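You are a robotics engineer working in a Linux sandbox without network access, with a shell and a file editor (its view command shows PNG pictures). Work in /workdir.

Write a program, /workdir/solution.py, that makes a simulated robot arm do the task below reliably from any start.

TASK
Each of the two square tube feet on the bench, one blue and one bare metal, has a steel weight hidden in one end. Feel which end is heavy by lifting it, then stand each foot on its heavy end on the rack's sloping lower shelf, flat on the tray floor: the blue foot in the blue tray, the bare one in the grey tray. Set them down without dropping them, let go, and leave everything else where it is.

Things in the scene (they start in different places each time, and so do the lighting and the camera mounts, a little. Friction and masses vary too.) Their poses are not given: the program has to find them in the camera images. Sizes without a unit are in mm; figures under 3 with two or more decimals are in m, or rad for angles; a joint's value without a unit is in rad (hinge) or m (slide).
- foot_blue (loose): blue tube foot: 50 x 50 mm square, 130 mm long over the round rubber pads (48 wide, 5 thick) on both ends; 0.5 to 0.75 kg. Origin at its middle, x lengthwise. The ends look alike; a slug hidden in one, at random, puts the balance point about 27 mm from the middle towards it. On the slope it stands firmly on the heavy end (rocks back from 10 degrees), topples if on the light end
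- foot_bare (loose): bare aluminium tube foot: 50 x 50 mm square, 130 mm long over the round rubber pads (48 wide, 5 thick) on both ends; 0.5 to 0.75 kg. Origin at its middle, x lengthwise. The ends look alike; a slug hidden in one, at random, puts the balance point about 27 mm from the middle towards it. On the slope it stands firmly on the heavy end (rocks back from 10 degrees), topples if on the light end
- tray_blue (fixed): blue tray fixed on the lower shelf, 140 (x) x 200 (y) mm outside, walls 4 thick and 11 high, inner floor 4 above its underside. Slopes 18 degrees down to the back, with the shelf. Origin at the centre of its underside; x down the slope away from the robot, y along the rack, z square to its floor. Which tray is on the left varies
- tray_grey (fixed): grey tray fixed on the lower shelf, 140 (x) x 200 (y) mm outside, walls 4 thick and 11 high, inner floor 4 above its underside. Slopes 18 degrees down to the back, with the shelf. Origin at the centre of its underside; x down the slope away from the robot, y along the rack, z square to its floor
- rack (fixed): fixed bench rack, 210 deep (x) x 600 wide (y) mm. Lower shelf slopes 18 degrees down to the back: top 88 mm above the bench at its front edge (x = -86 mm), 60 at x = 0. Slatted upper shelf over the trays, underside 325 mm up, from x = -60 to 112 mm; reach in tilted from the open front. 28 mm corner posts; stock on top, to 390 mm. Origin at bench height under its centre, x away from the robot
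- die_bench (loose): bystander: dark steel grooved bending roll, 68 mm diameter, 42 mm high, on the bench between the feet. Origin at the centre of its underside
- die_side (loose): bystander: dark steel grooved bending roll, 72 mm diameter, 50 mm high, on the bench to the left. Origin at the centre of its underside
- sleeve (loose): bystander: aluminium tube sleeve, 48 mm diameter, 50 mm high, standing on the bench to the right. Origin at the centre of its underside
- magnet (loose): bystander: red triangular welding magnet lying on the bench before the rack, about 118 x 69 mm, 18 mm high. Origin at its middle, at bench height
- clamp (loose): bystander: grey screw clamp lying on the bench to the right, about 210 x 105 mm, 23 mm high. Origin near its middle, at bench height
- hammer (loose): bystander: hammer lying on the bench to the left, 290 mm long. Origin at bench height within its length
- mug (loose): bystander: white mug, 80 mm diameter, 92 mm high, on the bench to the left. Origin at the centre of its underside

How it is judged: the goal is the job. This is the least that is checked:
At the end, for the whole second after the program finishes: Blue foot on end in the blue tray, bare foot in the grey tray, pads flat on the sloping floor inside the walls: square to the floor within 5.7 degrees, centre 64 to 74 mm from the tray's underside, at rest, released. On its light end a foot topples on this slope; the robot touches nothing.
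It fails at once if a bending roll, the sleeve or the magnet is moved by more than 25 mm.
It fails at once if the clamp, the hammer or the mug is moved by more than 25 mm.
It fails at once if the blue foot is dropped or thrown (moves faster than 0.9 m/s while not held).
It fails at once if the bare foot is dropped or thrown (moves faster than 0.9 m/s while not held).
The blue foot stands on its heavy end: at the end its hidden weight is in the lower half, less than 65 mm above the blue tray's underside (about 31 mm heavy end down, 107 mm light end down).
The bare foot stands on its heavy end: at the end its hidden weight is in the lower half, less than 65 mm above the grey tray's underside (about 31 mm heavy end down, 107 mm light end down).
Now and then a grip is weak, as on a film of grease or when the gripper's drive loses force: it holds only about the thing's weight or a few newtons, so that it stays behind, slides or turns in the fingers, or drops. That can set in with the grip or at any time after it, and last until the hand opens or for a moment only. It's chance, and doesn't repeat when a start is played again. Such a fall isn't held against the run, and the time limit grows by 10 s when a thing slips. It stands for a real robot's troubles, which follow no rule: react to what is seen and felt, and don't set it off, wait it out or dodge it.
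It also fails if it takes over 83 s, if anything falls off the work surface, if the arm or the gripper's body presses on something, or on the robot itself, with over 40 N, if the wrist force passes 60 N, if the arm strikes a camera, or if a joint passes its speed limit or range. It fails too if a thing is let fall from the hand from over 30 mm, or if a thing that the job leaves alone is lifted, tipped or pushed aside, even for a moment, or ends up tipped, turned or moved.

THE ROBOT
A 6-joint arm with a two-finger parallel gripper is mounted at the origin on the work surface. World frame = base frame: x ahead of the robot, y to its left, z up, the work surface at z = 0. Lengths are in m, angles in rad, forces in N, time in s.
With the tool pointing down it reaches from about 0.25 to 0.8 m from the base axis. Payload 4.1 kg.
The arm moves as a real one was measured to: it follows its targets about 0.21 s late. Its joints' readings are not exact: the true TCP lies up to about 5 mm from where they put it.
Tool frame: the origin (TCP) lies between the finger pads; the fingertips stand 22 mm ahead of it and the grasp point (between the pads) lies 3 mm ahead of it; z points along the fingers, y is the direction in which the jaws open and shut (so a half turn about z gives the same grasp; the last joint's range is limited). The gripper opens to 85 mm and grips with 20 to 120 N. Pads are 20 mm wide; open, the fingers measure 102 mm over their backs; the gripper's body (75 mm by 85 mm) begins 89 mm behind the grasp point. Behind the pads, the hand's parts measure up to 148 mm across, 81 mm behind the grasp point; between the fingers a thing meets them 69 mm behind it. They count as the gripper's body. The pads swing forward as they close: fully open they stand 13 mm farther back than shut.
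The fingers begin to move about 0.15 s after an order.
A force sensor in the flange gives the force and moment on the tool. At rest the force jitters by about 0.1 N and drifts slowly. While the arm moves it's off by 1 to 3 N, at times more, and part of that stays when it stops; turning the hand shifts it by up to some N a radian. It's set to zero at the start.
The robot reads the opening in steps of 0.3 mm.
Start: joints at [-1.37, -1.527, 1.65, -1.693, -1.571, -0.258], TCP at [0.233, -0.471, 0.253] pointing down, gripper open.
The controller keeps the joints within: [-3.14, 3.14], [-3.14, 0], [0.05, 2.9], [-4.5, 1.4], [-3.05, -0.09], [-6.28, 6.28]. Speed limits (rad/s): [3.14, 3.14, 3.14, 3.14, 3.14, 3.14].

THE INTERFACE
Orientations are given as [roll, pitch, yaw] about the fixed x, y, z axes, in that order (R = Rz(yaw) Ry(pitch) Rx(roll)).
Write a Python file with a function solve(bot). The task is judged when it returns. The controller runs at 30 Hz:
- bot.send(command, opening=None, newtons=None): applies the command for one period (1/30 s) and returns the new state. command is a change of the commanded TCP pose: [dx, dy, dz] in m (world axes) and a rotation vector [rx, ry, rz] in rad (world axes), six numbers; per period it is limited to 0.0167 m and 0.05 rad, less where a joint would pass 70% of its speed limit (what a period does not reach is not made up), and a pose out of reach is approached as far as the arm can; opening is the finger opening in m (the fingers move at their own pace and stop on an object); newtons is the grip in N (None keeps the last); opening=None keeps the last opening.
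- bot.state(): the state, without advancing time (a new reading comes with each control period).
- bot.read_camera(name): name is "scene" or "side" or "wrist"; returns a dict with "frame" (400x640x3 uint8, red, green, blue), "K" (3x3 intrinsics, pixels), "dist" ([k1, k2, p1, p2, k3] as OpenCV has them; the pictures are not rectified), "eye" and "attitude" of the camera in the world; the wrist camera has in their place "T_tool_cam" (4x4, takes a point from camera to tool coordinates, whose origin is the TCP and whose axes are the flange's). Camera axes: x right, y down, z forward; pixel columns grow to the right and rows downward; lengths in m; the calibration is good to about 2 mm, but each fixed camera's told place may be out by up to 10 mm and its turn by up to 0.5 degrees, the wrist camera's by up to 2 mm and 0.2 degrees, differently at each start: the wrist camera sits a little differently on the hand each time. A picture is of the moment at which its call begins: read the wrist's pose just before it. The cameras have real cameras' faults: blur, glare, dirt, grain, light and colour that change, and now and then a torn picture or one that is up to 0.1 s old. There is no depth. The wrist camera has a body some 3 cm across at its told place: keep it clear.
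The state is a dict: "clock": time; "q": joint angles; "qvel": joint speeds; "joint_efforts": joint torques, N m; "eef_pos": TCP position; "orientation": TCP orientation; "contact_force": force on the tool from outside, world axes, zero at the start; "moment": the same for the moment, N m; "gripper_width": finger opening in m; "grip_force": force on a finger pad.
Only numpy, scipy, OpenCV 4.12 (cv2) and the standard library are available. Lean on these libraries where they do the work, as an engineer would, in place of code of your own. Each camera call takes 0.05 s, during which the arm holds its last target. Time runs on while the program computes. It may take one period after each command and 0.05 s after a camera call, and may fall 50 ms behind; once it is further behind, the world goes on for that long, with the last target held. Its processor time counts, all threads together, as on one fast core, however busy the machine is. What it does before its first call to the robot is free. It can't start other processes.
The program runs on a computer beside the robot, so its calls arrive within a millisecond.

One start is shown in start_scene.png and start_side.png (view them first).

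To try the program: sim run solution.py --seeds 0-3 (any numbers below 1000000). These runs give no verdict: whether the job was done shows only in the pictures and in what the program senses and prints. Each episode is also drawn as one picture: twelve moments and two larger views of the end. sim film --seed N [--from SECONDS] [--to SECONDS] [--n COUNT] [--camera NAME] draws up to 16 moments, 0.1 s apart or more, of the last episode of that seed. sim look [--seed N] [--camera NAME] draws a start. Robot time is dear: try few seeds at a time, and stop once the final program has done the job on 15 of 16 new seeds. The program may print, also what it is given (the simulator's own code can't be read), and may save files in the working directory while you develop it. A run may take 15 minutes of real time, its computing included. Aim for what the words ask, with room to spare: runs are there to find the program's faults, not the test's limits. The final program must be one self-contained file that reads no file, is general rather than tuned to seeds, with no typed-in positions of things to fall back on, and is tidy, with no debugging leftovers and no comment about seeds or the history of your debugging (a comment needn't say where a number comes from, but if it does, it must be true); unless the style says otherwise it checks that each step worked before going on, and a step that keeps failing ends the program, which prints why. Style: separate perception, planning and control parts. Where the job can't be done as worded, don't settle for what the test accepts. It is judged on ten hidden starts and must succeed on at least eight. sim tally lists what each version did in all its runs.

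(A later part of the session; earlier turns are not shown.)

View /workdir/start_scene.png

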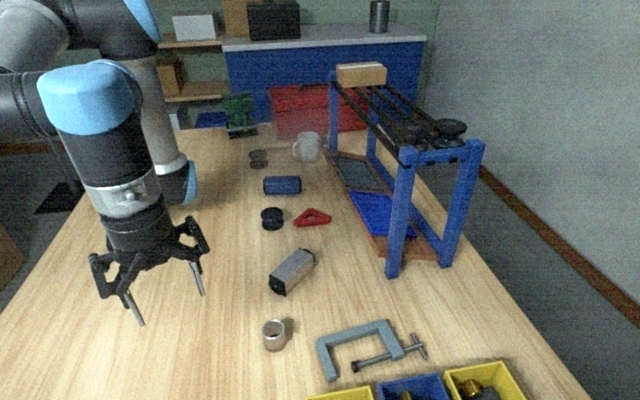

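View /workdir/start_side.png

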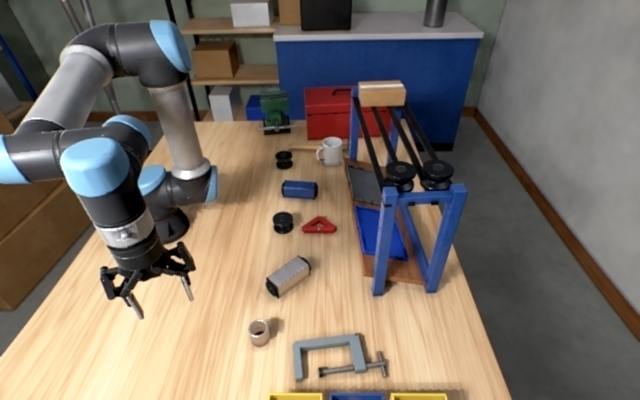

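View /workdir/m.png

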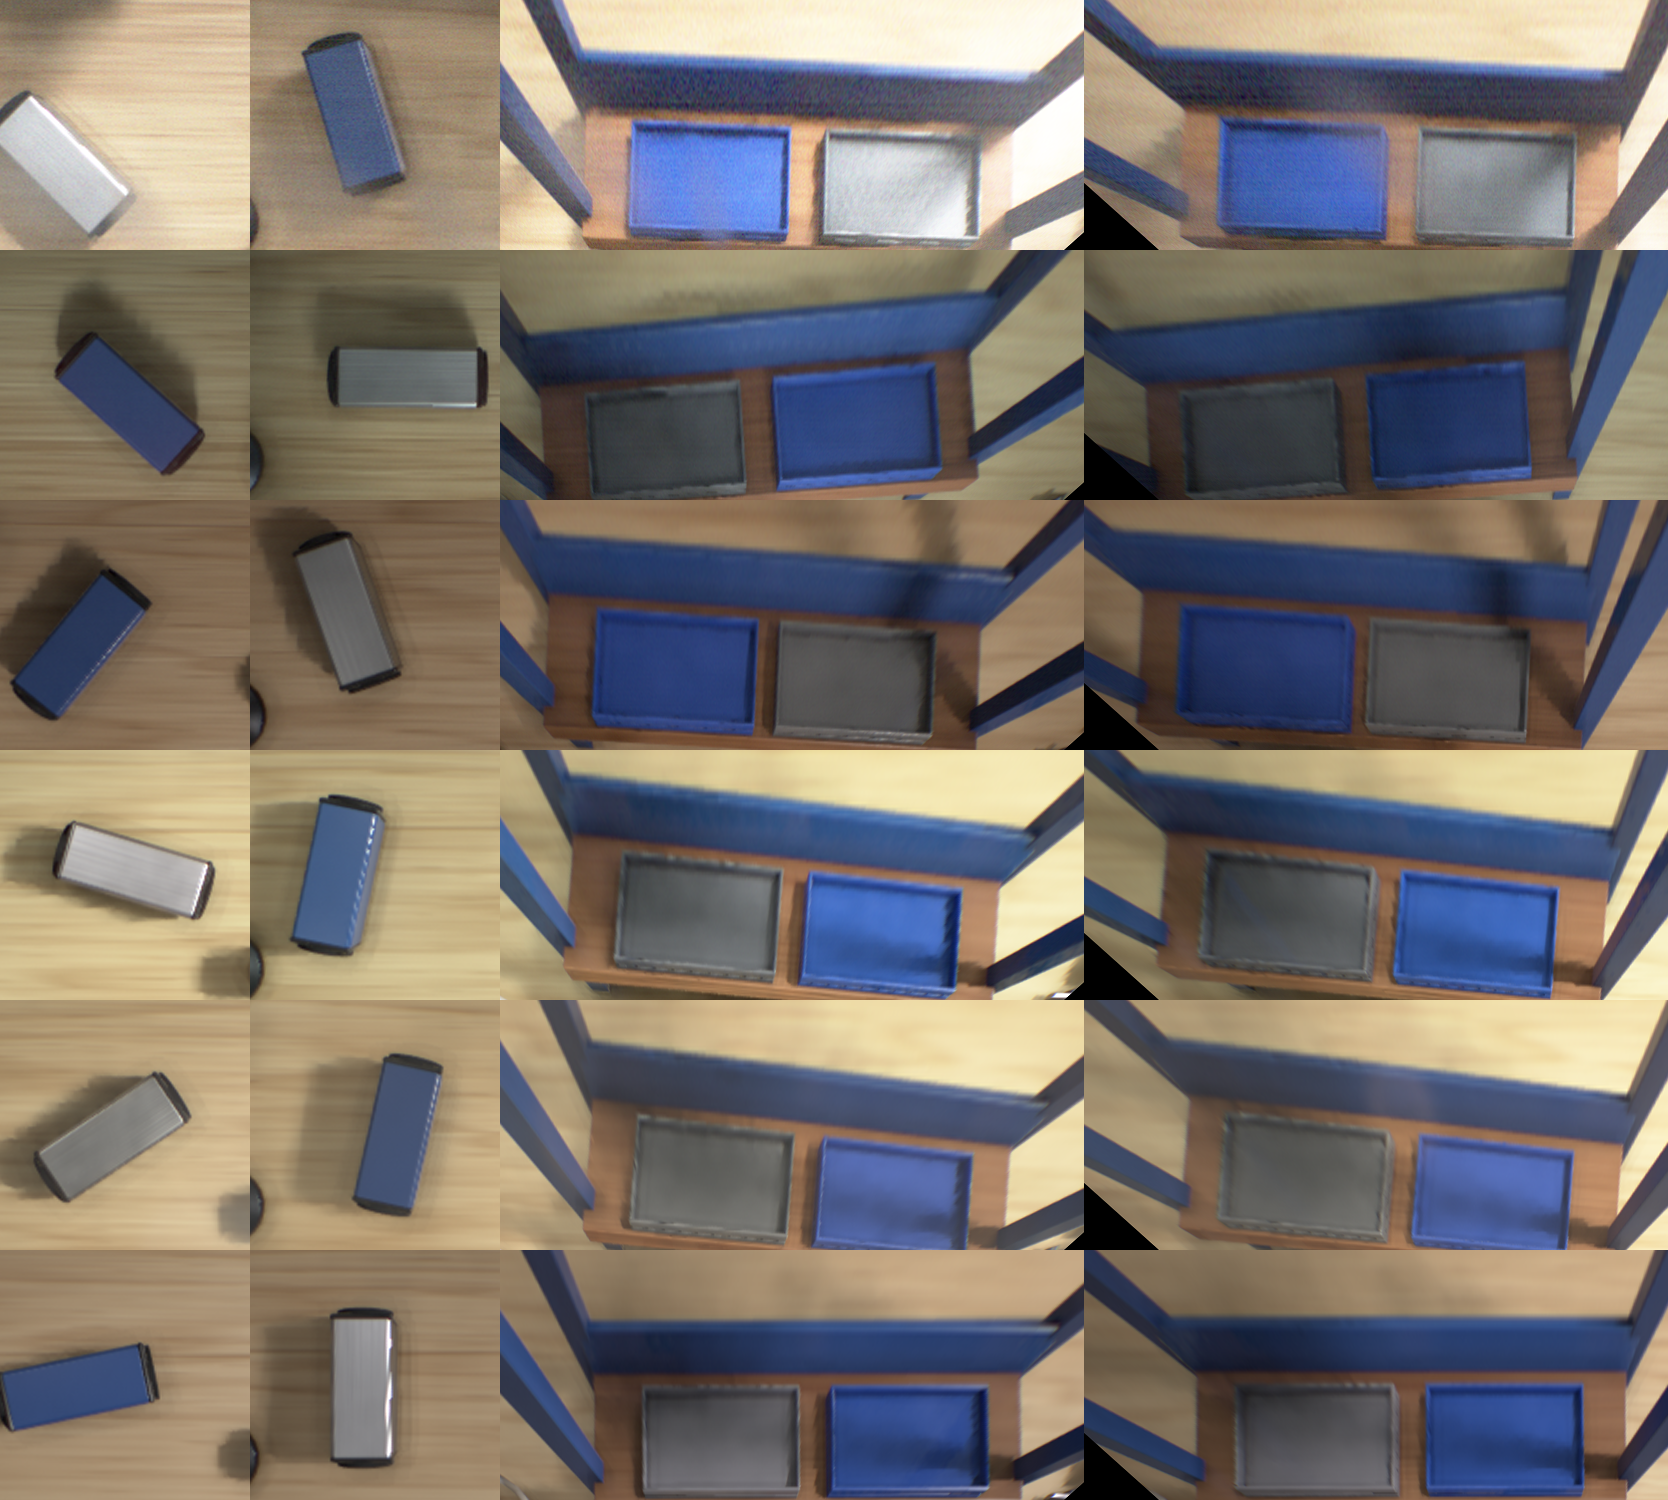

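```bash
cd /workdir; cat > p_head.py <<'E'
"""Stand two weighted tube feet on their heavy ends in the trays of a sloping shelf.

Parts: PERCEPTION fits models of the feet and trays to wrist-camera pictures, PLANNING
turns poses into grasps and timed paths, CONTROL drives the arm and reads its senses,
and TASK sequences and checks the steps.  Poses are 4x4 matrices; units are m, rad, N, s.
"""
import itertools
from dataclasses import dataclass

import cv2
import numpy as np
from scipy.spatial.transform import Rotation

cv2.setNumThreads(1)

FOOT_HALF_LENGTH = 0.065
FOOT_HALF_WIDTH = 0.025
TUBE_HALF_LENGTH = 0.0575           # the metal between the black ends
FOOT_WEIGHT = (4.9, 7.4)
SLOPE = np.radians(18)
SHELF_HEIGHT = 0.060                # at the rack's x = 0
TRAY_HALF = np.array([0.070, 0.100])
TRAY_FLOOR = 0.004
TRAY_RIM = 0.011
UP = np.array([0.0, 0.0, 1.0])


def pose(position=(0, 0, 0), rpy=(0, 0, 0)):
    """Pose, or a stack of poses, from positions and fixed-axis roll, pitch and yaw."""
    position, rpy = np.broadcast_arrays(np.asarray(position, float), np.asarray(rpy, float))
    T = np.zeros(position.shape[:-1] + (4, 4))
    T[..., :3, :3] = Rotation.from_euler("xyz", np.array(rpy)).as_matrix()
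    T[..., :3, 3] = position
    T[..., 3, 3] = 1
    return T


def columns(*values):
    """Stack numbers and equally long arrays side by side."""
    return np.stack(np.broadcast_arrays(*values), axis=-1)


def transform(T, points):
    return np.asarray(points) @ np.swapaxes(T[..., :3, :3], -1, -2) + T[..., None, :3, 3]


E
cat > p_perc.py <<'E'
# ---------------------------------------------------------------- PERCEPTION

# Where the hand hides the scene from the wrist camera (pixels).
HAND_OPEN = [(0, 400), (112, 290), (160, 280), (195, 255), (236, 220), (250, 222), (246, 258),
             (218, 300), (228, 312), (310, 310), (350, 288), (338, 222), (356, 220), (388, 278),
             (436, 288), (494, 400)]
HAND_HOLDING = [(30, 400), (140, 285), (190, 262), (255, 220), (268, 222), (250, 300), (250, 310),
                (322, 310), (322, 222), (338, 220), (372, 262), (420, 282), (480, 400)]


class View:
    """A wrist picture as log brightness and log colour ratios, with the pose it was taken from."""

    def __init__(self, shot, tool, holding=False):
        camera = tool @ shot["T_tool_cam"]
        self.eye = camera[:3, 3]
        self.projection = shot["K"] @ np.linalg.inv(camera)[:3]
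        frame = cv2.GaussianBlur(shot["frame"].astype(np.float32), (0, 0), 0.7)
        red, green, blue = cv2.split(np.log(frame + 8))
        seen = np.ones(red.shape, np.float32)
        cv2.fillPoly(seen, [np.array(HAND_HOLDING if holding else HAND_OPEN)], 0)
        self.sharp = cv2.merge([(red + green + blue) / 3, red - blue, red - green, seen])
        self.soft = cv2.GaussianBlur(self.sharp, (0, 0), 1.5)

    def project(self, points):
        h = points @ self.projection[:, :3].T + self.projection[:, 3]
        return (h[..., :2] / np.maximum(h[..., 2:], 1e-3)).astype(np.float32)

    def sample(self, pixels, soft=False):
        """Brightness, red/blue, red/green and visibility at N x ... pixels."""
        flat = np.ascontiguousarray(pixels.reshape(len(pixels), -1, 2), np.float32)
        values = cv2.remap(self.soft if soft else self.sharp, flat, None, cv2.INTER_LINEAR)
        return values.reshape(pixels.shape[:-1] + (4,))

    def steps(self, a, b, inner, soft):
        """Mean step (inside less outside) across the pixel segments a-b, and the share seen.

        `inner` gives for each segment a pixel on its inner side."""
        reach, count = (3.0, 3) if soft else (1.4, 6)
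        along = b - a
        normal = along[..., ::-1] * np.float32([1, -1])
        normal *= reach / (np.linalg.norm(normal, axis=-1, keepdims=True) + 1e-6)
        normal *= np.sign(((inner - a) * normal).sum(-1, keepdims=True))
        step, seen = 0, 0
        for share in (np.arange(count, dtype=np.float32) + 0.5) / count:
            point = a + share * along
            inside, outside = self.sample(point + normal, soft), self.sample(point - normal, soft)
            valid = np.minimum(inside[..., 3], outside[..., 3]) > 0.99
            step = step + (inside - outside)[..., :3] * valid[..., None]
            seen = seen + valid
        return step / np.maximum(seen, 1)[..., None], seen / count


def saturate(contrast, half):
    contrast = np.maximum(contrast, 0)
    return contrast / (contrast + half)


def refine(score, start, spread, rounds=6, count=120):
    """Climb a batch score function from `start` by the cross-entropy method."""
    rng = np.random.default_rng(0)
    best, mean, cov = np.array(start, float), np.array(start, float), np.diag(np.square(spread))
    floor = 0.004 * cov
    for _ in range(rounds):
        trials = np.vstack([best, rng.multivariate_normal(mean, cov, count)])
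        scores = score(trials)
        elite = trials[np.argsort(-scores)[:count // 8]]
        best, mean, cov = elite[0], elite.mean(0), 1.5 * np.cov(elite.T) + floor
    return best, float(scores.max())


FACE_NORMALS = np.array([(0, 1, 0), (0, 0, 1), (0, -1, 0), (0, 0, -1)], float)
# Long edge k of the tube joins faces k and k + 1.
EDGE_OFFSETS = FOOT_HALF_WIDTH * (FACE_NORMALS + np.roll(FACE_NORMALS, -1, axis=0))
ALONG = np.array([1.0, 0.0, 0.0])
EDGE_KNOTS = (EDGE_OFFSETS[:, None] * 0.98 + np.linspace(-0.054, 0.054, 4)[:, None] * ALONG).reshape(-1, 3)
END_SEGMENTS = np.array([FOOT_HALF_WIDTH * n + end * TUBE_HALF_LENGTH * ALONG + side * 0.017 * np.cross(n, ALONG)
                         for end in (-1, 1) for n in FACE_NORMALS for side in (-1, 1)])
FACE_POINTS = (FOOT_HALF_WIDTH * FACE_NORMALS[:, None] + np.linspace(-0.045, 0.045, 7)[:, None] * ALONG).reshape(-1, 3)


def facing(view, feet):
    """How squarely each side face of each foot pose looks at the camera (0 if away)."""
    eye = np.einsum("nji,nj->ni", feet[:, :3, :3], view.eye - feet[:, :3, 3])
    return np.maximum(eye @ FACE_NORMALS.T - FOOT_HALF_WIDTH, 0) / np.linalg.norm(eye, axis=1, keepdims=True)


def foot_score(views, feet, soft=False):
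    """Support, 0 to 1, for each foot pose: two long outlines, two black ends, even faces."""
    n = len(feet)
    support, weight = np.zeros((n, 5)), np.zeros((n, 5))
    for view in views:
        faces = facing(view, feet)
        knots = view.project(transform(feet, EDGE_KNOTS)).reshape(n, 4, 4, 2)
        centre = view.project(feet[:, :3, 3])[:, None, None]
        step, seen = view.steps(knots[:, :, :-1], knots[:, :, 1:], centre, soft)
        edge = saturate(np.linalg.norm(step * np.float32([0.7, 1, 1]), axis=-1), 0.2)
        shown, next_shown = faces > 0, np.roll(faces, -1, axis=1) > 0
        for k, outline in enumerate((shown & ~next_shown, next_shown & ~shown)):
            w = seen * outline[..., None]
            support[:, k] += (edge * w).sum((1, 2)) / 3
            weight[:, k] += w.sum((1, 2)) / 3

        ends = view.project(transform(feet, END_SEGMENTS)).reshape(n, 2, 4, 2, 2)
        points = view.project(transform(feet, FACE_POINTS)).reshape(n, 4, 7, 2)
        step, seen = view.steps(ends[..., 0, :], ends[..., 1, :], points[:, None, :, 3], soft)
        w = seen * np.square(faces)[:, None]
        support[:, 2:4] += (saturate(step[..., 0], 0.3) * w).sum(2)
        weight[:, 2:4] += w.sum(2)

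        values = view.sample(points, soft=True)
        valid = values[..., 3] > 0.99
        valid = valid[..., 1:] & valid[..., :-1]
        change = np.linalg.norm(np.diff(values[..., :3], axis=2), axis=-1)
        w = valid * np.square(faces)[..., None] / 6
        support[:, 4] += ((1 - saturate(change, 0.15)) * w).sum((1, 2))
        weight[:, 4] += w.sum((1, 2))
    parts = (support + 0.01) / (weight + 0.08)      # a part that no view shows counts as weak
    return np.exp(np.log(parts + 0.01).mean(1))


def blueness(views, foot):
    """How blue the foot's faces are: about 0 for bare metal and about 1 for blue paint."""
    colours, weights = [], []
    for view in views:
        values = view.sample(view.project(transform(foot[None], FACE_POINTS)), soft=True)[0]
        colours.append(-values[:, 1])
        unglared = np.where(values[:, 0] < np.log(200), 1, 0.02)
        weights.append((values[:, 3] > 0.99) * np.repeat(facing(view, foot[None])[0], 7) ** 4 * unglared)
    return float(np.average(np.concatenate(colours), weights=np.concatenate(weights) + 1e-9))


def lying(p):
    """Poses of a foot lying on the plane z = 0, from rows of x, y, yaw."""
    return pose(columns(p[..., 0], p[..., 1], FOOT_HALF_WIDTH), columns(0, 0, p[..., 2]))


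def standing(p):
    """Poses of a foot standing on the plane z = 0, its own x pointing down, from rows of x, y, yaw."""
    return pose(columns(p[..., 0], p[..., 1], FOOT_HALF_LENGTH), columns(0, np.pi / 2, p[..., 2]))


@dataclass
class Sighting:
    pose: np.ndarray
    score: float
    blueness: float


def find_feet(views, posture, x_range, y_range, surface=np.eye(4), keep=6):
    """The best distinct matches, best first, for feet in the given posture on a surface."""
    spots = np.array(list(itertools.product(np.arange(*x_range, 0.008), np.arange(*y_range, 0.008))))
    # Wood is much redder than a foot: search only where some view shows something else.
    middles = (surface @ posture(columns(spots[:, 0], spots[:, 1], 0)))[:, :3, 3]
    wooden, unlike = 0, 0
    for view in views:
        values = view.sample(view.project(middles)[:, None], soft=True)[:, 0]
        seen = values[:, 3] > 0.99
        if seen.any():
            wood = values[:, 1] > np.percentile(values[seen, 1], 60) - 0.15
            wooden, unlike = wooden + (seen & wood), unlike + (seen & ~wood)
    spots = spots[(unlike > 0) & (unlike >= wooden)] if np.any(unlike) else spots[:0]
    if not len(spots):
        return []
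    yaws = np.arange(0, np.pi if posture is lying else np.pi / 2, np.pi / 18)
    grid = np.column_stack([np.repeat(spots, len(yaws), axis=0), np.tile(yaws, len(spots))])
    scores = np.concatenate([foot_score(views, surface @ posture(part), soft=True)
                             for part in np.array_split(grid, len(grid) // 2000 + 1)])
    found = []
    for _ in range(keep):
        start = grid[scores.argmax()]
        scores[np.linalg.norm(grid[:, :2] - start[:2], axis=1) < 0.025] = 0
        p, score = refine(lambda p: foot_score(views, surface @ posture(p)), start, (0.004, 0.004, 0.07), 5, 80)
        foot = surface @ posture(p)
        found.append(Sighting(foot, score, blueness(views, foot)))
    distinct = []
    for s in sorted(found, key=lambda s: -s.score):
        if all(np.linalg.norm(s.pose[:3, 3] - d.pose[:3, 3]) > 0.045 for d in distinct):
            distinct.append(s)
    return distinct


def tray_poses(p):
    """Left and right tray poses from rows of x, y, yaw, half spacing and height."""
    middle = pose(columns(p[..., 0], p[..., 1], p[..., 4]), columns(0, SLOPE, p[..., 2]))
    return [middle @ pose(columns(0, side * p[..., 3], 0)) for side in (1, -1)]


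TRAY_CORNERS = np.array([(-1, -1, 0), (-1, 1, 0), (1, 1, 0), (1, -1, 0)]) * np.append(TRAY_HALF, 0)
TRAY_WALLS = np.array([(-1, 0, 0), (0, 1, 0), (1, 0, 0), (0, -1, 0)], float)     # outward normals


def tray_score(views, p, soft=False):
    """Support for a pair of trays: all round them the shelf is redder than they are."""
    shares = np.linspace(0.04, 0.96, 4)[:, None]
    outline = TRAY_CORNERS[:, None] * (1 - shares) + np.roll(TRAY_CORNERS, -1, axis=0)[:, None] * shares
    support, weight = 0, 0
    for view, trays in itertools.product(views, tray_poses(p)):
        eye = np.einsum("nji,nj->ni", trays[:, :3, :3], view.eye - trays[:, :3, 3])
        wall_hidden = eye @ TRAY_WALLS.T < np.tile(TRAY_HALF, 2)
        points = outline + wall_hidden[..., None, None] * TRAY_RIM * UP
        knots = view.project(transform(trays, points.reshape(len(p), -1, 3))).reshape(-1, 4, 4, 2)
        step, seen = view.steps(knots[:, :, :-1], knots[:, :, 1:], view.project(trays[:, :3, 3])[:, None, None], soft)
        support = support + (saturate(-step[..., 1] - step[..., 2], 0.6) * seen).sum(2)
        weight = weight + seen.sum(2)
    return (support / (weight + 0.5)) @ np.array([0.3, 0.3, 0.1, 0.3])


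E
cat > t1.py <<'E'
import pickle,glob,time
exec(open('p_head.py').read()+open('p_perc.py').read())
np.set_printoptions(precision=4,suppress=True)
def V(s): return View(s,pose(s['state']['eef_pos'],s['state']['orientation']))
for f in sorted(glob.glob('d/s_*.pkl')):
    sh,_=pickle.load(open(f,'rb'));w=[V(s) for s in sh if s['name']=='wrist']
    t=time.process_time()
    r=find_feet([w[0],w[3]],lying,(.3,.6),(-.38,.38))
    print(f,round(time.process_time()-t,2))
    for s in r: print('  ',s.pose[:2,3],round(np.arctan2(s.pose[1,0],s.pose[0,0]),2),round(s.score,3),round(s.blueness,2))
    t=time.process_time()
    g=np.array(list(itertools.product(np.arange(.62,.86,.012),np.arange(-.12,.12,.01),np.arange(-.2,.21,.05),[.114],[.06])))
    sc=tray_score(w[4:6],g,True);p=g[sc.argmax()]
    p,s=refine(lambda p:tray_score(w[4:6],p),p,(.006,.006,.03,.003,.005),10,200)
    print('  tray',p,round(s,3),round(time.process_time()-t,2))
E
python3 t1.py
```

```text
d/s_404783.pkl 0.71
   [ 0.4182 -0.1963] 0.81 0.523 -0.02
   [0.4592 0.2489] 0.35 0.519 0.45
   [0.5891 0.3734] 2.47 0.248 -0.17
   [ 0.5176 -0.0225] 2.61 0.24 -0.51
   [ 0.477 -0.178] 3.06 0.214 -0.24
  tray [ 0.6912 -0.0224 -0.0312  0.1214  0.0639] 0.499 0.36
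d/s_406703.pkl 0.57
   [ 0.4277 -0.2524] 0.85 0.646 0.62
   [0.4479 0.2043] 1.57 0.629 0.06
   [ 0.4087 -0.3004] 1.9 0.252 0.17
  tray [0.6912 0.0364 0.0594 0.1206 0.0634] 0.572 0.2
d/s_410419.pkl 0.41
   [0.4614 0.2536] 0.36 0.598 -0.07
   [ 0.4333 -0.2131] 2.47 0.592 0.62
  tray [ 0.6987  0.0288 -0.0462  0.1131  0.0638] 0.592 0.2
d/s_417875.pkl 0.41
   [ 0.4545 -0.2562] 1.29 0.646 -0.02
   [0.4497 0.2636] 2.93 0.567 0.59
   [ 0.4501 -0.3221] 1.78 0.261 -0.11
  tray [ 0.7012 -0.0033 -0.0753  0.1164  0.0615] 0.596 0.21
d/s_420205.pkl 0.5
   [ 0.4392 -0.2387] 2.14 0.543 -0.04
   [0.4438 0.2131] 2.91 0.509 0.43
   [0.5859 0.3661] 2.56 0.261 -0.14
   [ 0.4009 -0.029 ] 1.77 0.244 -0.1
   [ 0.4329 -0.2917] 0.63 0.237 -0.21
  tray [ 0.6881 -0.0219 -0.0795  0.1178  0.0621] 0.529 0.2
d/s_420731.pkl 0.38
   [ 0.4406 -0.2088] 1.81 0.644 0.68
   [0.4393 0.2441] 0.11 0.568 -0.07
   [0.4018 0.2698] 1.82 0.316 -0.21
   [ 0.3952 -0.0167] 0.06 0.268 -0.13
  tray [ 0.6857 -0.0345  0.0016  0.1197  0.0633] 0.585 0.2
```

```bash
cd /workdir; cat > p_perc2.py <<'E'
def find_trays(views, x_range, y_range):
    """Poses of the blue and the grey tray by the name of their foot, or None."""
    grid = np.array(list(itertools.product(np.arange(*x_range, 0.012), np.arange(*y_range, 0.012),
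                                           np.arange(-0.2, 0.21, 0.05), [0.118], [SHELF_HEIGHT])))
    start = grid[tray_score(views, grid, soft=True).argmax()]
    p, score = refine(lambda p: tray_score(views, p), start, (0.006, 0.006, 0.03, 0.004, 0.004), 10, 200)
    trays = tray_poses(p)
    floor = np.array(list(itertools.product((-0.03, 0, 0.03), (-0.06, 0, 0.06), [TRAY_FLOOR])))
    blue = [-np.median([v.sample(v.project(transform(t, floor))[None], True)[0, :, 1] for v in views]) for t in trays]
    if score < 0.33 or abs(p[4] - SHELF_HEIGHT) > 0.015 or abs(blue[0] - blue[1]) < 0.15:
        return None
    return {"blue": trays[np.argmax(blue)], "bare": trays[np.argmin(blue)]}


def refit_foot(views, foot, surface=np.eye(4), spread=0.005):
    """Refine a foot's pose by sliding and turning it on the surface that it rests on."""
    anchor = pose(foot[:3, 3])
    anchor[:3, :3] = surface[:3, :3]
    relative = np.linalg.inv(anchor) @ foot

    def moved(p):
        return anchor @ pose(columns(p[..., 0], p[..., 1], 0), columns(0, 0, p[..., 2])) @ relative

    p, _ = refine(lambda p: foot_score(views, moved(p), soft=True), np.zeros(3), (spread, spread, 0.08), 3, 120)
    p, score = refine(lambda p: foot_score(views, moved(p)), p, (0.002, 0.002, 0.03), 4, 80)
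    return Sighting(moved(p), score, blueness(views, moved(p)))


def find_held_foot(view, expected):
    """The foot's pose in the hand, from a view taken in the tool frame.

    Flat pads let it only slide along them and turn about the jaw axis."""
    def moved(p):
        return pose(columns(p[..., 0], p[..., 3], p[..., 1]), columns(0, p[..., 2], 0)) @ expected

    def score(p):
        return foot_score([view], moved(p))

    p, best = refine(score, np.zeros(4), (0.003, 0.003, 0.03, 0.0015), 6, 120)
    return Sighting(moved(p), best, 0.0)


E
cat > p_plan.py <<'E'
# ---------------------------------------------------------------- PLANNING

RATE = 30
TOOL_LENGTH = 0.1864                # flange to TCP
LINKS = [(0.1625, 0, np.pi / 2), (0, -0.425, 0), (0, -0.3922, 0),       # Denavit-Hartenberg d, a, alpha
         (0.1333, 0, np.pi / 2), (0.0997, 0, -np.pi / 2), (0.0996, 0, 0)]
JOINT_RANGE = np.array([(-3.14, 3.14), (-3.14, 0), (0.05, 2.9), (-4.5, 1.4), (-3.05, -0.09), (-6.28, 6.28)])
JOINT_SPEED = 1.9
TURN_SPEED = 1.4
GRASP_LEAN = np.radians(13)         # the hand leans over the light end, which keeps the wrist high at the rack
POINT_DOWN = Rotation.from_euler("x", np.pi)


class Failure(Exception):
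    """A step that cannot be completed."""


def to_pose(coords):
    """Tool pose from path coordinates: position, swing from straight down (x, y) and twist."""
    T = pose(coords[:3])
    T[:3, :3] = (Rotation.from_rotvec([coords[3], coords[4], 0]) * Rotation.from_euler("z", coords[5]) * POINT_DOWN).as_matrix()
    return T


def to_coords(T, near_twist):
    """Path coordinates of a tool pose, with the nearest twist that the last joint allows."""
    axis = np.cross(-UP, T[:3, 2])
    swing = axis / (np.linalg.norm(axis) + 1e-12) * np.arccos(np.clip(-T[2, 2], -1, 1))
    rest = Rotation.from_rotvec(-swing).as_matrix() @ T[:3, :3]
    twists = np.arctan2(rest[1, 0], rest[0, 0]) + 2 * np.pi * np.arange(-1, 2)
    twists = twists[np.abs(twists) < 4.8]
    return np.r_[T[:3, 3], swing[:2], twists[np.abs(twists - near_twist).argmin()]]


def link_frames(q):
    """Base frame, the six link frames and the tool frame."""
    frames = [np.diag([-1.0, -1.0, 1.0, 1.0])]
    for angle, (d, a, alpha) in zip(q, LINKS):
        c, s, ca, sa = np.cos(angle), np.sin(angle), np.cos(alpha), np.sin(alpha)
        frames.append(frames[-1] @ [[c, -s * ca, s * sa, a * c], [s, c * ca, -c * sa, a * s], [0, sa, ca, d], [0, 0, 0, 1]])
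    frames.append(frames[-1] @ [[0, 1, 0, 0], [-1, 0, 0, 0], [0, 0, 1, TOOL_LENGTH], [0, 0, 0, 1]])
    return np.array(frames)


def pose_change(start, end):
    """Translation and world rotation vector that take one pose to another."""
    return np.r_[end[:3, 3] - start[:3, 3], Rotation.from_matrix(end[:3, :3] @ start[:3, :3].T).as_rotvec()]


def solve_joints(target, q):
    """Joint angles near q for a tool pose, by Newton's method; None if out of reach or range."""
    for _ in range(12):
        frames = link_frames(q)
        error = pose_change(frames[-1], target)
        if np.abs(error).max() < 1e-3:
            return q if np.all((q > JOINT_RANGE[:, 0] + 0.03) & (q < JOINT_RANGE[:, 1] - 0.03)) else None
        axes = frames[:6, :3, 2]
        jacobian = np.hstack([np.cross(axes, frames[-1, :3, 3] - frames[:6, :3, 3]), axes]).T
        q = q + np.clip(np.linalg.lstsq(jacobian, error, rcond=None)[0], -0.5, 0.5)
    return None


def plan_path(start, q, targets, speed, blend=0.33):
    """Path coordinates, one row per period, through the target poses with rounded corners."""
    knots, times = [start], [0.0]
    for target in targets:
        begin = knots[-1]
        end = to_coords(target, begin[5])
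        pieces = int(max(np.linalg.norm(end[:3] - begin[:3]) / 0.12, np.linalg.norm(end[3:] - begin[3:]) / 0.6)) + 1
        for coords in np.linspace(begin, end, pieces + 1)[1:]:
            next_q = solve_joints(to_pose(coords), q)
            if next_q is None:
                raise Failure(f"the arm cannot reach {np.round(coords[:3], 3)}")
            change = pose_change(to_pose(knots[-1]), to_pose(coords))
            times.append(times[-1] + max(np.linalg.norm(change[:3]) / speed, np.linalg.norm(change[3:]) / TURN_SPEED,
                                         np.abs(next_q - q).max() / JOINT_SPEED, 1e-3))
            knots.append(coords)
            q = next_q
    window = np.hanning(int(blend * RATE) + 2)[1:-1]
    clock = np.arange(2 - len(window), np.ceil(times[-1] * RATE) + len(window)) / RATE
    return np.column_stack([np.convolve(np.interp(clock, times, column), window / window.sum(), "valid")
                            for column in np.transpose(knots)])


def shifted(T, offset):
    return pose(offset) @ T


def backed_off(tool, distance):
    return shifted(tool, -distance * tool[:3, 2])


def look_pose(x, y, z, pitch=0.0):
    """Hand pointing down, or pitched ahead, with the camera on its far side."""
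    return pose((x, y, z), (np.pi, -pitch, 0))


def end_for_end(foot):
    return foot @ pose(rpy=(0, 0, np.pi))


def grasp_pose(foot, near_twist):
    """Grasp across the middle of a lying foot whose x points to the end taken to be heavy."""
    tool = foot @ pose((0, 0, 0.005), (np.pi, -GRASP_LEAN, 0))
    return min((tool, end_for_end(tool)), key=lambda T: abs(to_coords(T, near_twist)[5] - near_twist))


def seat_pose(tray):
    """The foot standing in the tray, heavy end (x) down and gripped face (z) to the front."""
    return tray @ pose((-0.008, 0, TRAY_FLOOR + FOOT_HALF_LENGTH), (np.pi, np.pi / 2, 0))


E
cat > p_ctrl.py <<'E'
# ---------------------------------------------------------------- CONTROL

OPEN = 0.085
GRIP_FORCE = 100


class Arm:
    """Tracks the commanded tool pose, follows paths and reads the senses."""

    def __init__(self, bot):
        self.bot = bot
        self.state = bot.state()
        self.coords = to_coords(self.tool, 0.0)

    @property
    def tool(self):
        return pose(self.state["eef_pos"], self.state["orientation"])

    @property
    def target(self):
        return to_pose(self.coords)

    @property
    def twist(self):
        return self.coords[5]

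    @property
    def holding(self):
        return 0.043 < self.state["gripper_width"] < 0.057

    def step(self, coords=None, **fingers):
        coords = self.coords if coords is None else coords
        self.state = self.bot.send(pose_change(self.target, to_pose(coords)), **fingers)
        self.coords = coords

    def wait(self, seconds):
        for _ in range(round(seconds * RATE)):
            self.step()

    def settle(self):
        """Wait until the arm has caught up with its target."""
        for _ in range(RATE):
            self.step()
            error = pose_change(self.tool, self.target)
            if np.linalg.norm(error[:3]) < 0.001 and np.abs(self.state["qvel"]).max() < 0.02:
                return

    def move(self, *targets, speed=0.4, settle=True):
        for coords in plan_path(self.coords, self.state["q"], targets, speed):
            self.step(coords)
        if settle:
            self.settle()

    def wrench(self, periods=6):
        """Mean force and moment over a few periods at rest."""
        readings = []
        for _ in range(periods):
            self.step()
            readings.append(np.r_[self.state["contact_force"], self.state["moment"]])
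        return np.mean(readings, axis=0)

    def touch(self, direction, distance, speed=0.012, force=4.0):
        """Creep along a direction until something pushes back; False if nothing did."""
        rest = self.wrench(3)[:3]
        for _ in range(int(distance / speed * RATE)):
            self.step(self.coords + np.r_[direction * speed / RATE, 0, 0, 0])
            if (rest - self.state["contact_force"]) @ direction > force:
                self.step(np.r_[self.state["eef_pos"], self.coords[3:]])
                self.wait(0.3)
                return True
        return False

    def fingers(self, opening):
        """Open or close, and wait until the fingers have stopped."""
        self.step(opening=opening, newtons=GRIP_FORCE)
        self.wait(0.25)
        widths = []
        while len(widths) < 2 * RATE and (len(widths) < 4 or np.ptp(widths[-4:]) > 0.0005):
            self.step()
            widths.append(self.state["gripper_width"])

    def view(self):
        self.state = self.bot.state()
        return View(self.bot.read_camera("wrist"), self.tool)

    def hand_view(self):
        return View(self.bot.read_camera("wrist"), np.eye(4), holding=True)


E
cat > p_task0.py <<'E'
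def solve(bot):
    arm = Arm(bot)
    def say(*a): print(f"{arm.state['clock']:.1f}", *a)
    arm.move(look_pose(.37, -.22, .22)); v = [arm.view()]
    arm.move(look_pose(.50, -.10, .21, .7)); r = [arm.view()]
    arm.move(look_pose(.50, .10, .21, .7)); r.append(arm.view())
    arm.move(look_pose(.37, .22, .22)); v.append(arm.view())
    trays = find_trays(r, (.6, .85), (-.12, .12))
    feet = sorted(find_feet(v, lying, (.3, .6), (-.38, .38))[:2], key=lambda s: s.blueness)
    feet = dict(zip(("bare", "blue"), feet))
    say({k: (s.pose[:2, 3], round(s.score, 2), round(s.blueness, 2)) for k, s in feet.items()}, {k: t[:3, 3] for k, t in trays.items()})
    for name in sorted(feet, key=lambda n: -feet[n].pose[1, 3]):
        foot = feet[name].pose
        if grasp_pose(foot, arm.twist)[:3, 0] @ foot[:3, 0] < 0: foot = end_for_end(foot)
        arm.move(backed_off(grasp_pose(foot, arm.twist), .1))
        s = refit_foot([arm.view()], foot); say('refit', s.pose[:3, 3] - foot[:3, 3], s.score, s.blueness); foot = s.pose
        for k in range(3):
            g = grasp_pose(foot, arm.twist)
            arm.move(g, speed=.2)
            w0 = arm.wrench(); arm.fingers(0); say('closed', arm.state['gripper_width'], arm.state['grip_force'], arm.wrench(1) - w0)
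            arm.move(shifted(g, .015 * UP), speed=.08)
            w = arm.wrench() - w0
            held = np.linalg.inv(g) @ foot
            s = find_held_foot(arm.hand_view(), held)
            lever = np.cross(foot[:3, 0], -UP) @ w[3:] / -w[2] - TOOL_LENGTH * g[:3, 2] @ foot[:3, 0]
            say('weigh', w, 'lever', round(lever, 4), 'held', pose_change(held, s.pose), round(s.score, 2))
            if lever > 0: break
            arm.move(shifted(g, .003 * UP), speed=.08); say('touch', arm.touch(-UP, .01))
            arm.fingers(OPEN); foot = end_for_end(foot)
        tray = trays[name]; n = tray[:3, 2]; down = tray[:3, 0]
        seat = seat_pose(tray) @ np.linalg.inv(held)
        stage = shifted(seat, .022 * n - .11 * down)
        arm.move(shifted(g, .07 * UP), stage, speed=.3)
        s = find_held_foot(arm.hand_view(), held); say('stage', arm.state['q'], pose_change(held, s.pose), round(s.score, 2), arm.state['gripper_width'])
        if not arm.holding:
            arm.fingers(OPEN); arm.view(); arm.move(look_pose(.45, stage[1, 3], .22)); arm.view(); continue
        arm.move(shifted(seat, .022 * n), shifted(seat, .010 * n), speed=.15)
        ok = arm.touch(-n, .025); say('touch', ok, (arm.tool[:3, 3] - seat[:3, 3]) @ n)
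        s = find_held_foot(arm.hand_view(), held); say('seat', pose_change(held, s.pose), round(s.score, 2), arm.state['gripper_width'])
        arm.fingers(OPEN)
        arm.move(backed_off(arm.target, .11), speed=.25)
        s = refit_foot([arm.view()], seat_pose(tray), tray); say('placed', (np.linalg.inv(tray) @ s.pose)[:3, 3], round(s.score, 2), round(s.blueness, 2))
E
cat > harness.py <<'E'

# ---- development harness
import pickle
np.set_printoptions(precision=4, suppress=True, linewidth=200)
_solve = solve
class _Rec:
    def __init__(s, bot): s.bot = bot; s.log = []; s.shots = []; s.open = None
    def state(s): return s.bot.state()
    def send(s, c, opening=None, newtons=None):
        st = s.bot.send(c, opening=opening, newtons=newtons)
        if opening is not None: s.open = opening
        s.log.append(dict(st, cmd=np.array(c), open=s.open)); return st
    def read_camera(s, n):
        st = s.bot.state(); c = s.bot.read_camera(n); s.shots.append(dict(c, state=st, name=n)); return c
def solve(bot):
    r = _Rec(bot)
    try: _solve(r)
    finally:
        key = int(abs(r.shots[0]['frame'].astype(float).mean()) * 1e4); print('log', key)
        pickle.dump((r.shots, r.log), open('d/r_%d.pkl' % key, 'wb'))
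E
cat p_head.py p_perc.py p_perc2.py p_plan.py p_ctrl.py p_task0.py harness.py > dev.py; sim run dev.py --seeds 1-2
```

```text
seed 1: ran (37.14 s, 0.23 s of it while the program computed)
  peaks (forces smoothed over 0.04 s; joint_speed as a share of its limit): {'wrist_N': 35.51, 'joint_speed': 0.58}
  printed:
    5.5 {'bare': (array([0.4486, 0.2044]), 0.63, 0.06), 'blue': (array([ 0.4278, -0.2525]), 0.64, 0.6)} {'blue': array([ 0.6989, -0.084 ,  0.063 ]), 'bare': array([0.6841, 0.1565, 0.063 ])}
    7.6 refit [ 0.     -0.0005  0.    ] 0.5666832525090115 0.06394208880058003
    9.6 closed 0.046544999999999996 98.17184999585152 [-7.4341 -7.414  25.0324 -0.4415  2.7019  0.3639]
    10.6 weigh [ 0.5151 -0.0755 -6.794  -0.6021  0.0077 -0.0065] lever 0.0467 held [-0.0034 -0.0006  0.0079 -0.     -0.0536 -0.    ] 0.4
    13.5 stage [ 0.0055 -1.3638  2.3633 -3.5966 -1.5228 -3.1705] [-0.0036 -0.0001  0.0132 -0.     -0.0187 -0.    ] 0.4 0.046224
    16.2 touch True 0.002015784068405092
    16.2 seat [-0.0029 -0.0001  0.0125  0.      0.0215  0.    ] 0.39 0.046224
    17.9 placed [-0.0013 -0.003   0.069 ] 0.54 0.06
    19.7 refit [ 0.0006 -0.0005  0.    ] 0.6285867436796133 0.6287558664123736
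    21.7 closed 0.046544999999999996 99.17195621877909 [-4.8642  8.723  19.6305  1.6855  2.4165 -0.7536]
    22.7 weigh [-0.0672  0.161  -5.8124  0.1656 -0.1574 -0.0082] lever -0.0026 held [-0.002  -0.0011  0.0077 -0.      0.0083  0.    ] 0.49
    24.1 touch True
    26.5 closed 0.046544999999999996 97.84094681963325 [-16.8826   7.8813  27.5062   3.7194   3.6576   1.1234]
    27.4 weigh [-0.1783 -0.3801 -6.0696 -0.384   0.339  -0.0012] lever 0.0425 held [-0.0029 -0.0009  0.0077  0.     -0.0096 -0.    ] 0.45
    31.3 stage [-0.6398 -1.3949  2.3728 -3.4504 -0.9852 -0.4121] [-0.0002  0.0003  0.0009 -0.      0.0153  0.    ] 0.39 0.046224
    34.0 touch True 0.0011650512298205695
    34.0 seat [-0.0031 -0.0011  0.0056  0.     -0.0258 -0.    ] 0.38 0.046224
    35.7 placed [-0.0084  0.0001  0.069 ] 0.49 0.63
    log 733013
seed 2: stopped at 10.30 s: the force at the wrist passed 60 N (10.3 s, 0.45 s of it while the program computed)
  peaks (forces smoothed over 0.04 s; joint_speed as a share of its limit): {'wrist_N': 65.0, 'joint_speed': 0.58}
  printed:
    5.6 {'bare': (array([ 0.4399, -0.2381]), 0.54, -0.04), 'blue': (array([0.4434, 0.2132]), 0.5, 0.43)} {'blue': array([ 0.6792, -0.1399,  0.0612]), 'bare': array([0.6974, 0.0954, 0.0612])}
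    7.1 refit [ 0.0009 -0.0004  0.    ] 0.4285482290057403 0.2542646862323804
    9.1 closed 0.046544999999999996 97.35876901075244 [-17.1576   1.6574  27.1904   0.1993   3.0924  -0.1968]
    10.0 weigh [ 1.3003  1.2345 -2.7977  0.4146 -0.2148  0.0185] lever -0.0852 held [-0.0058  0.0024  0.0079 -0.      0.0307 -0.    ] 0.33
    log 1085187
seed 1 drawn, picture: /workdir/pics/film_10_1.png
seed 2 drawn, picture: /workdir/pics/film_10_2.png
2 run
```

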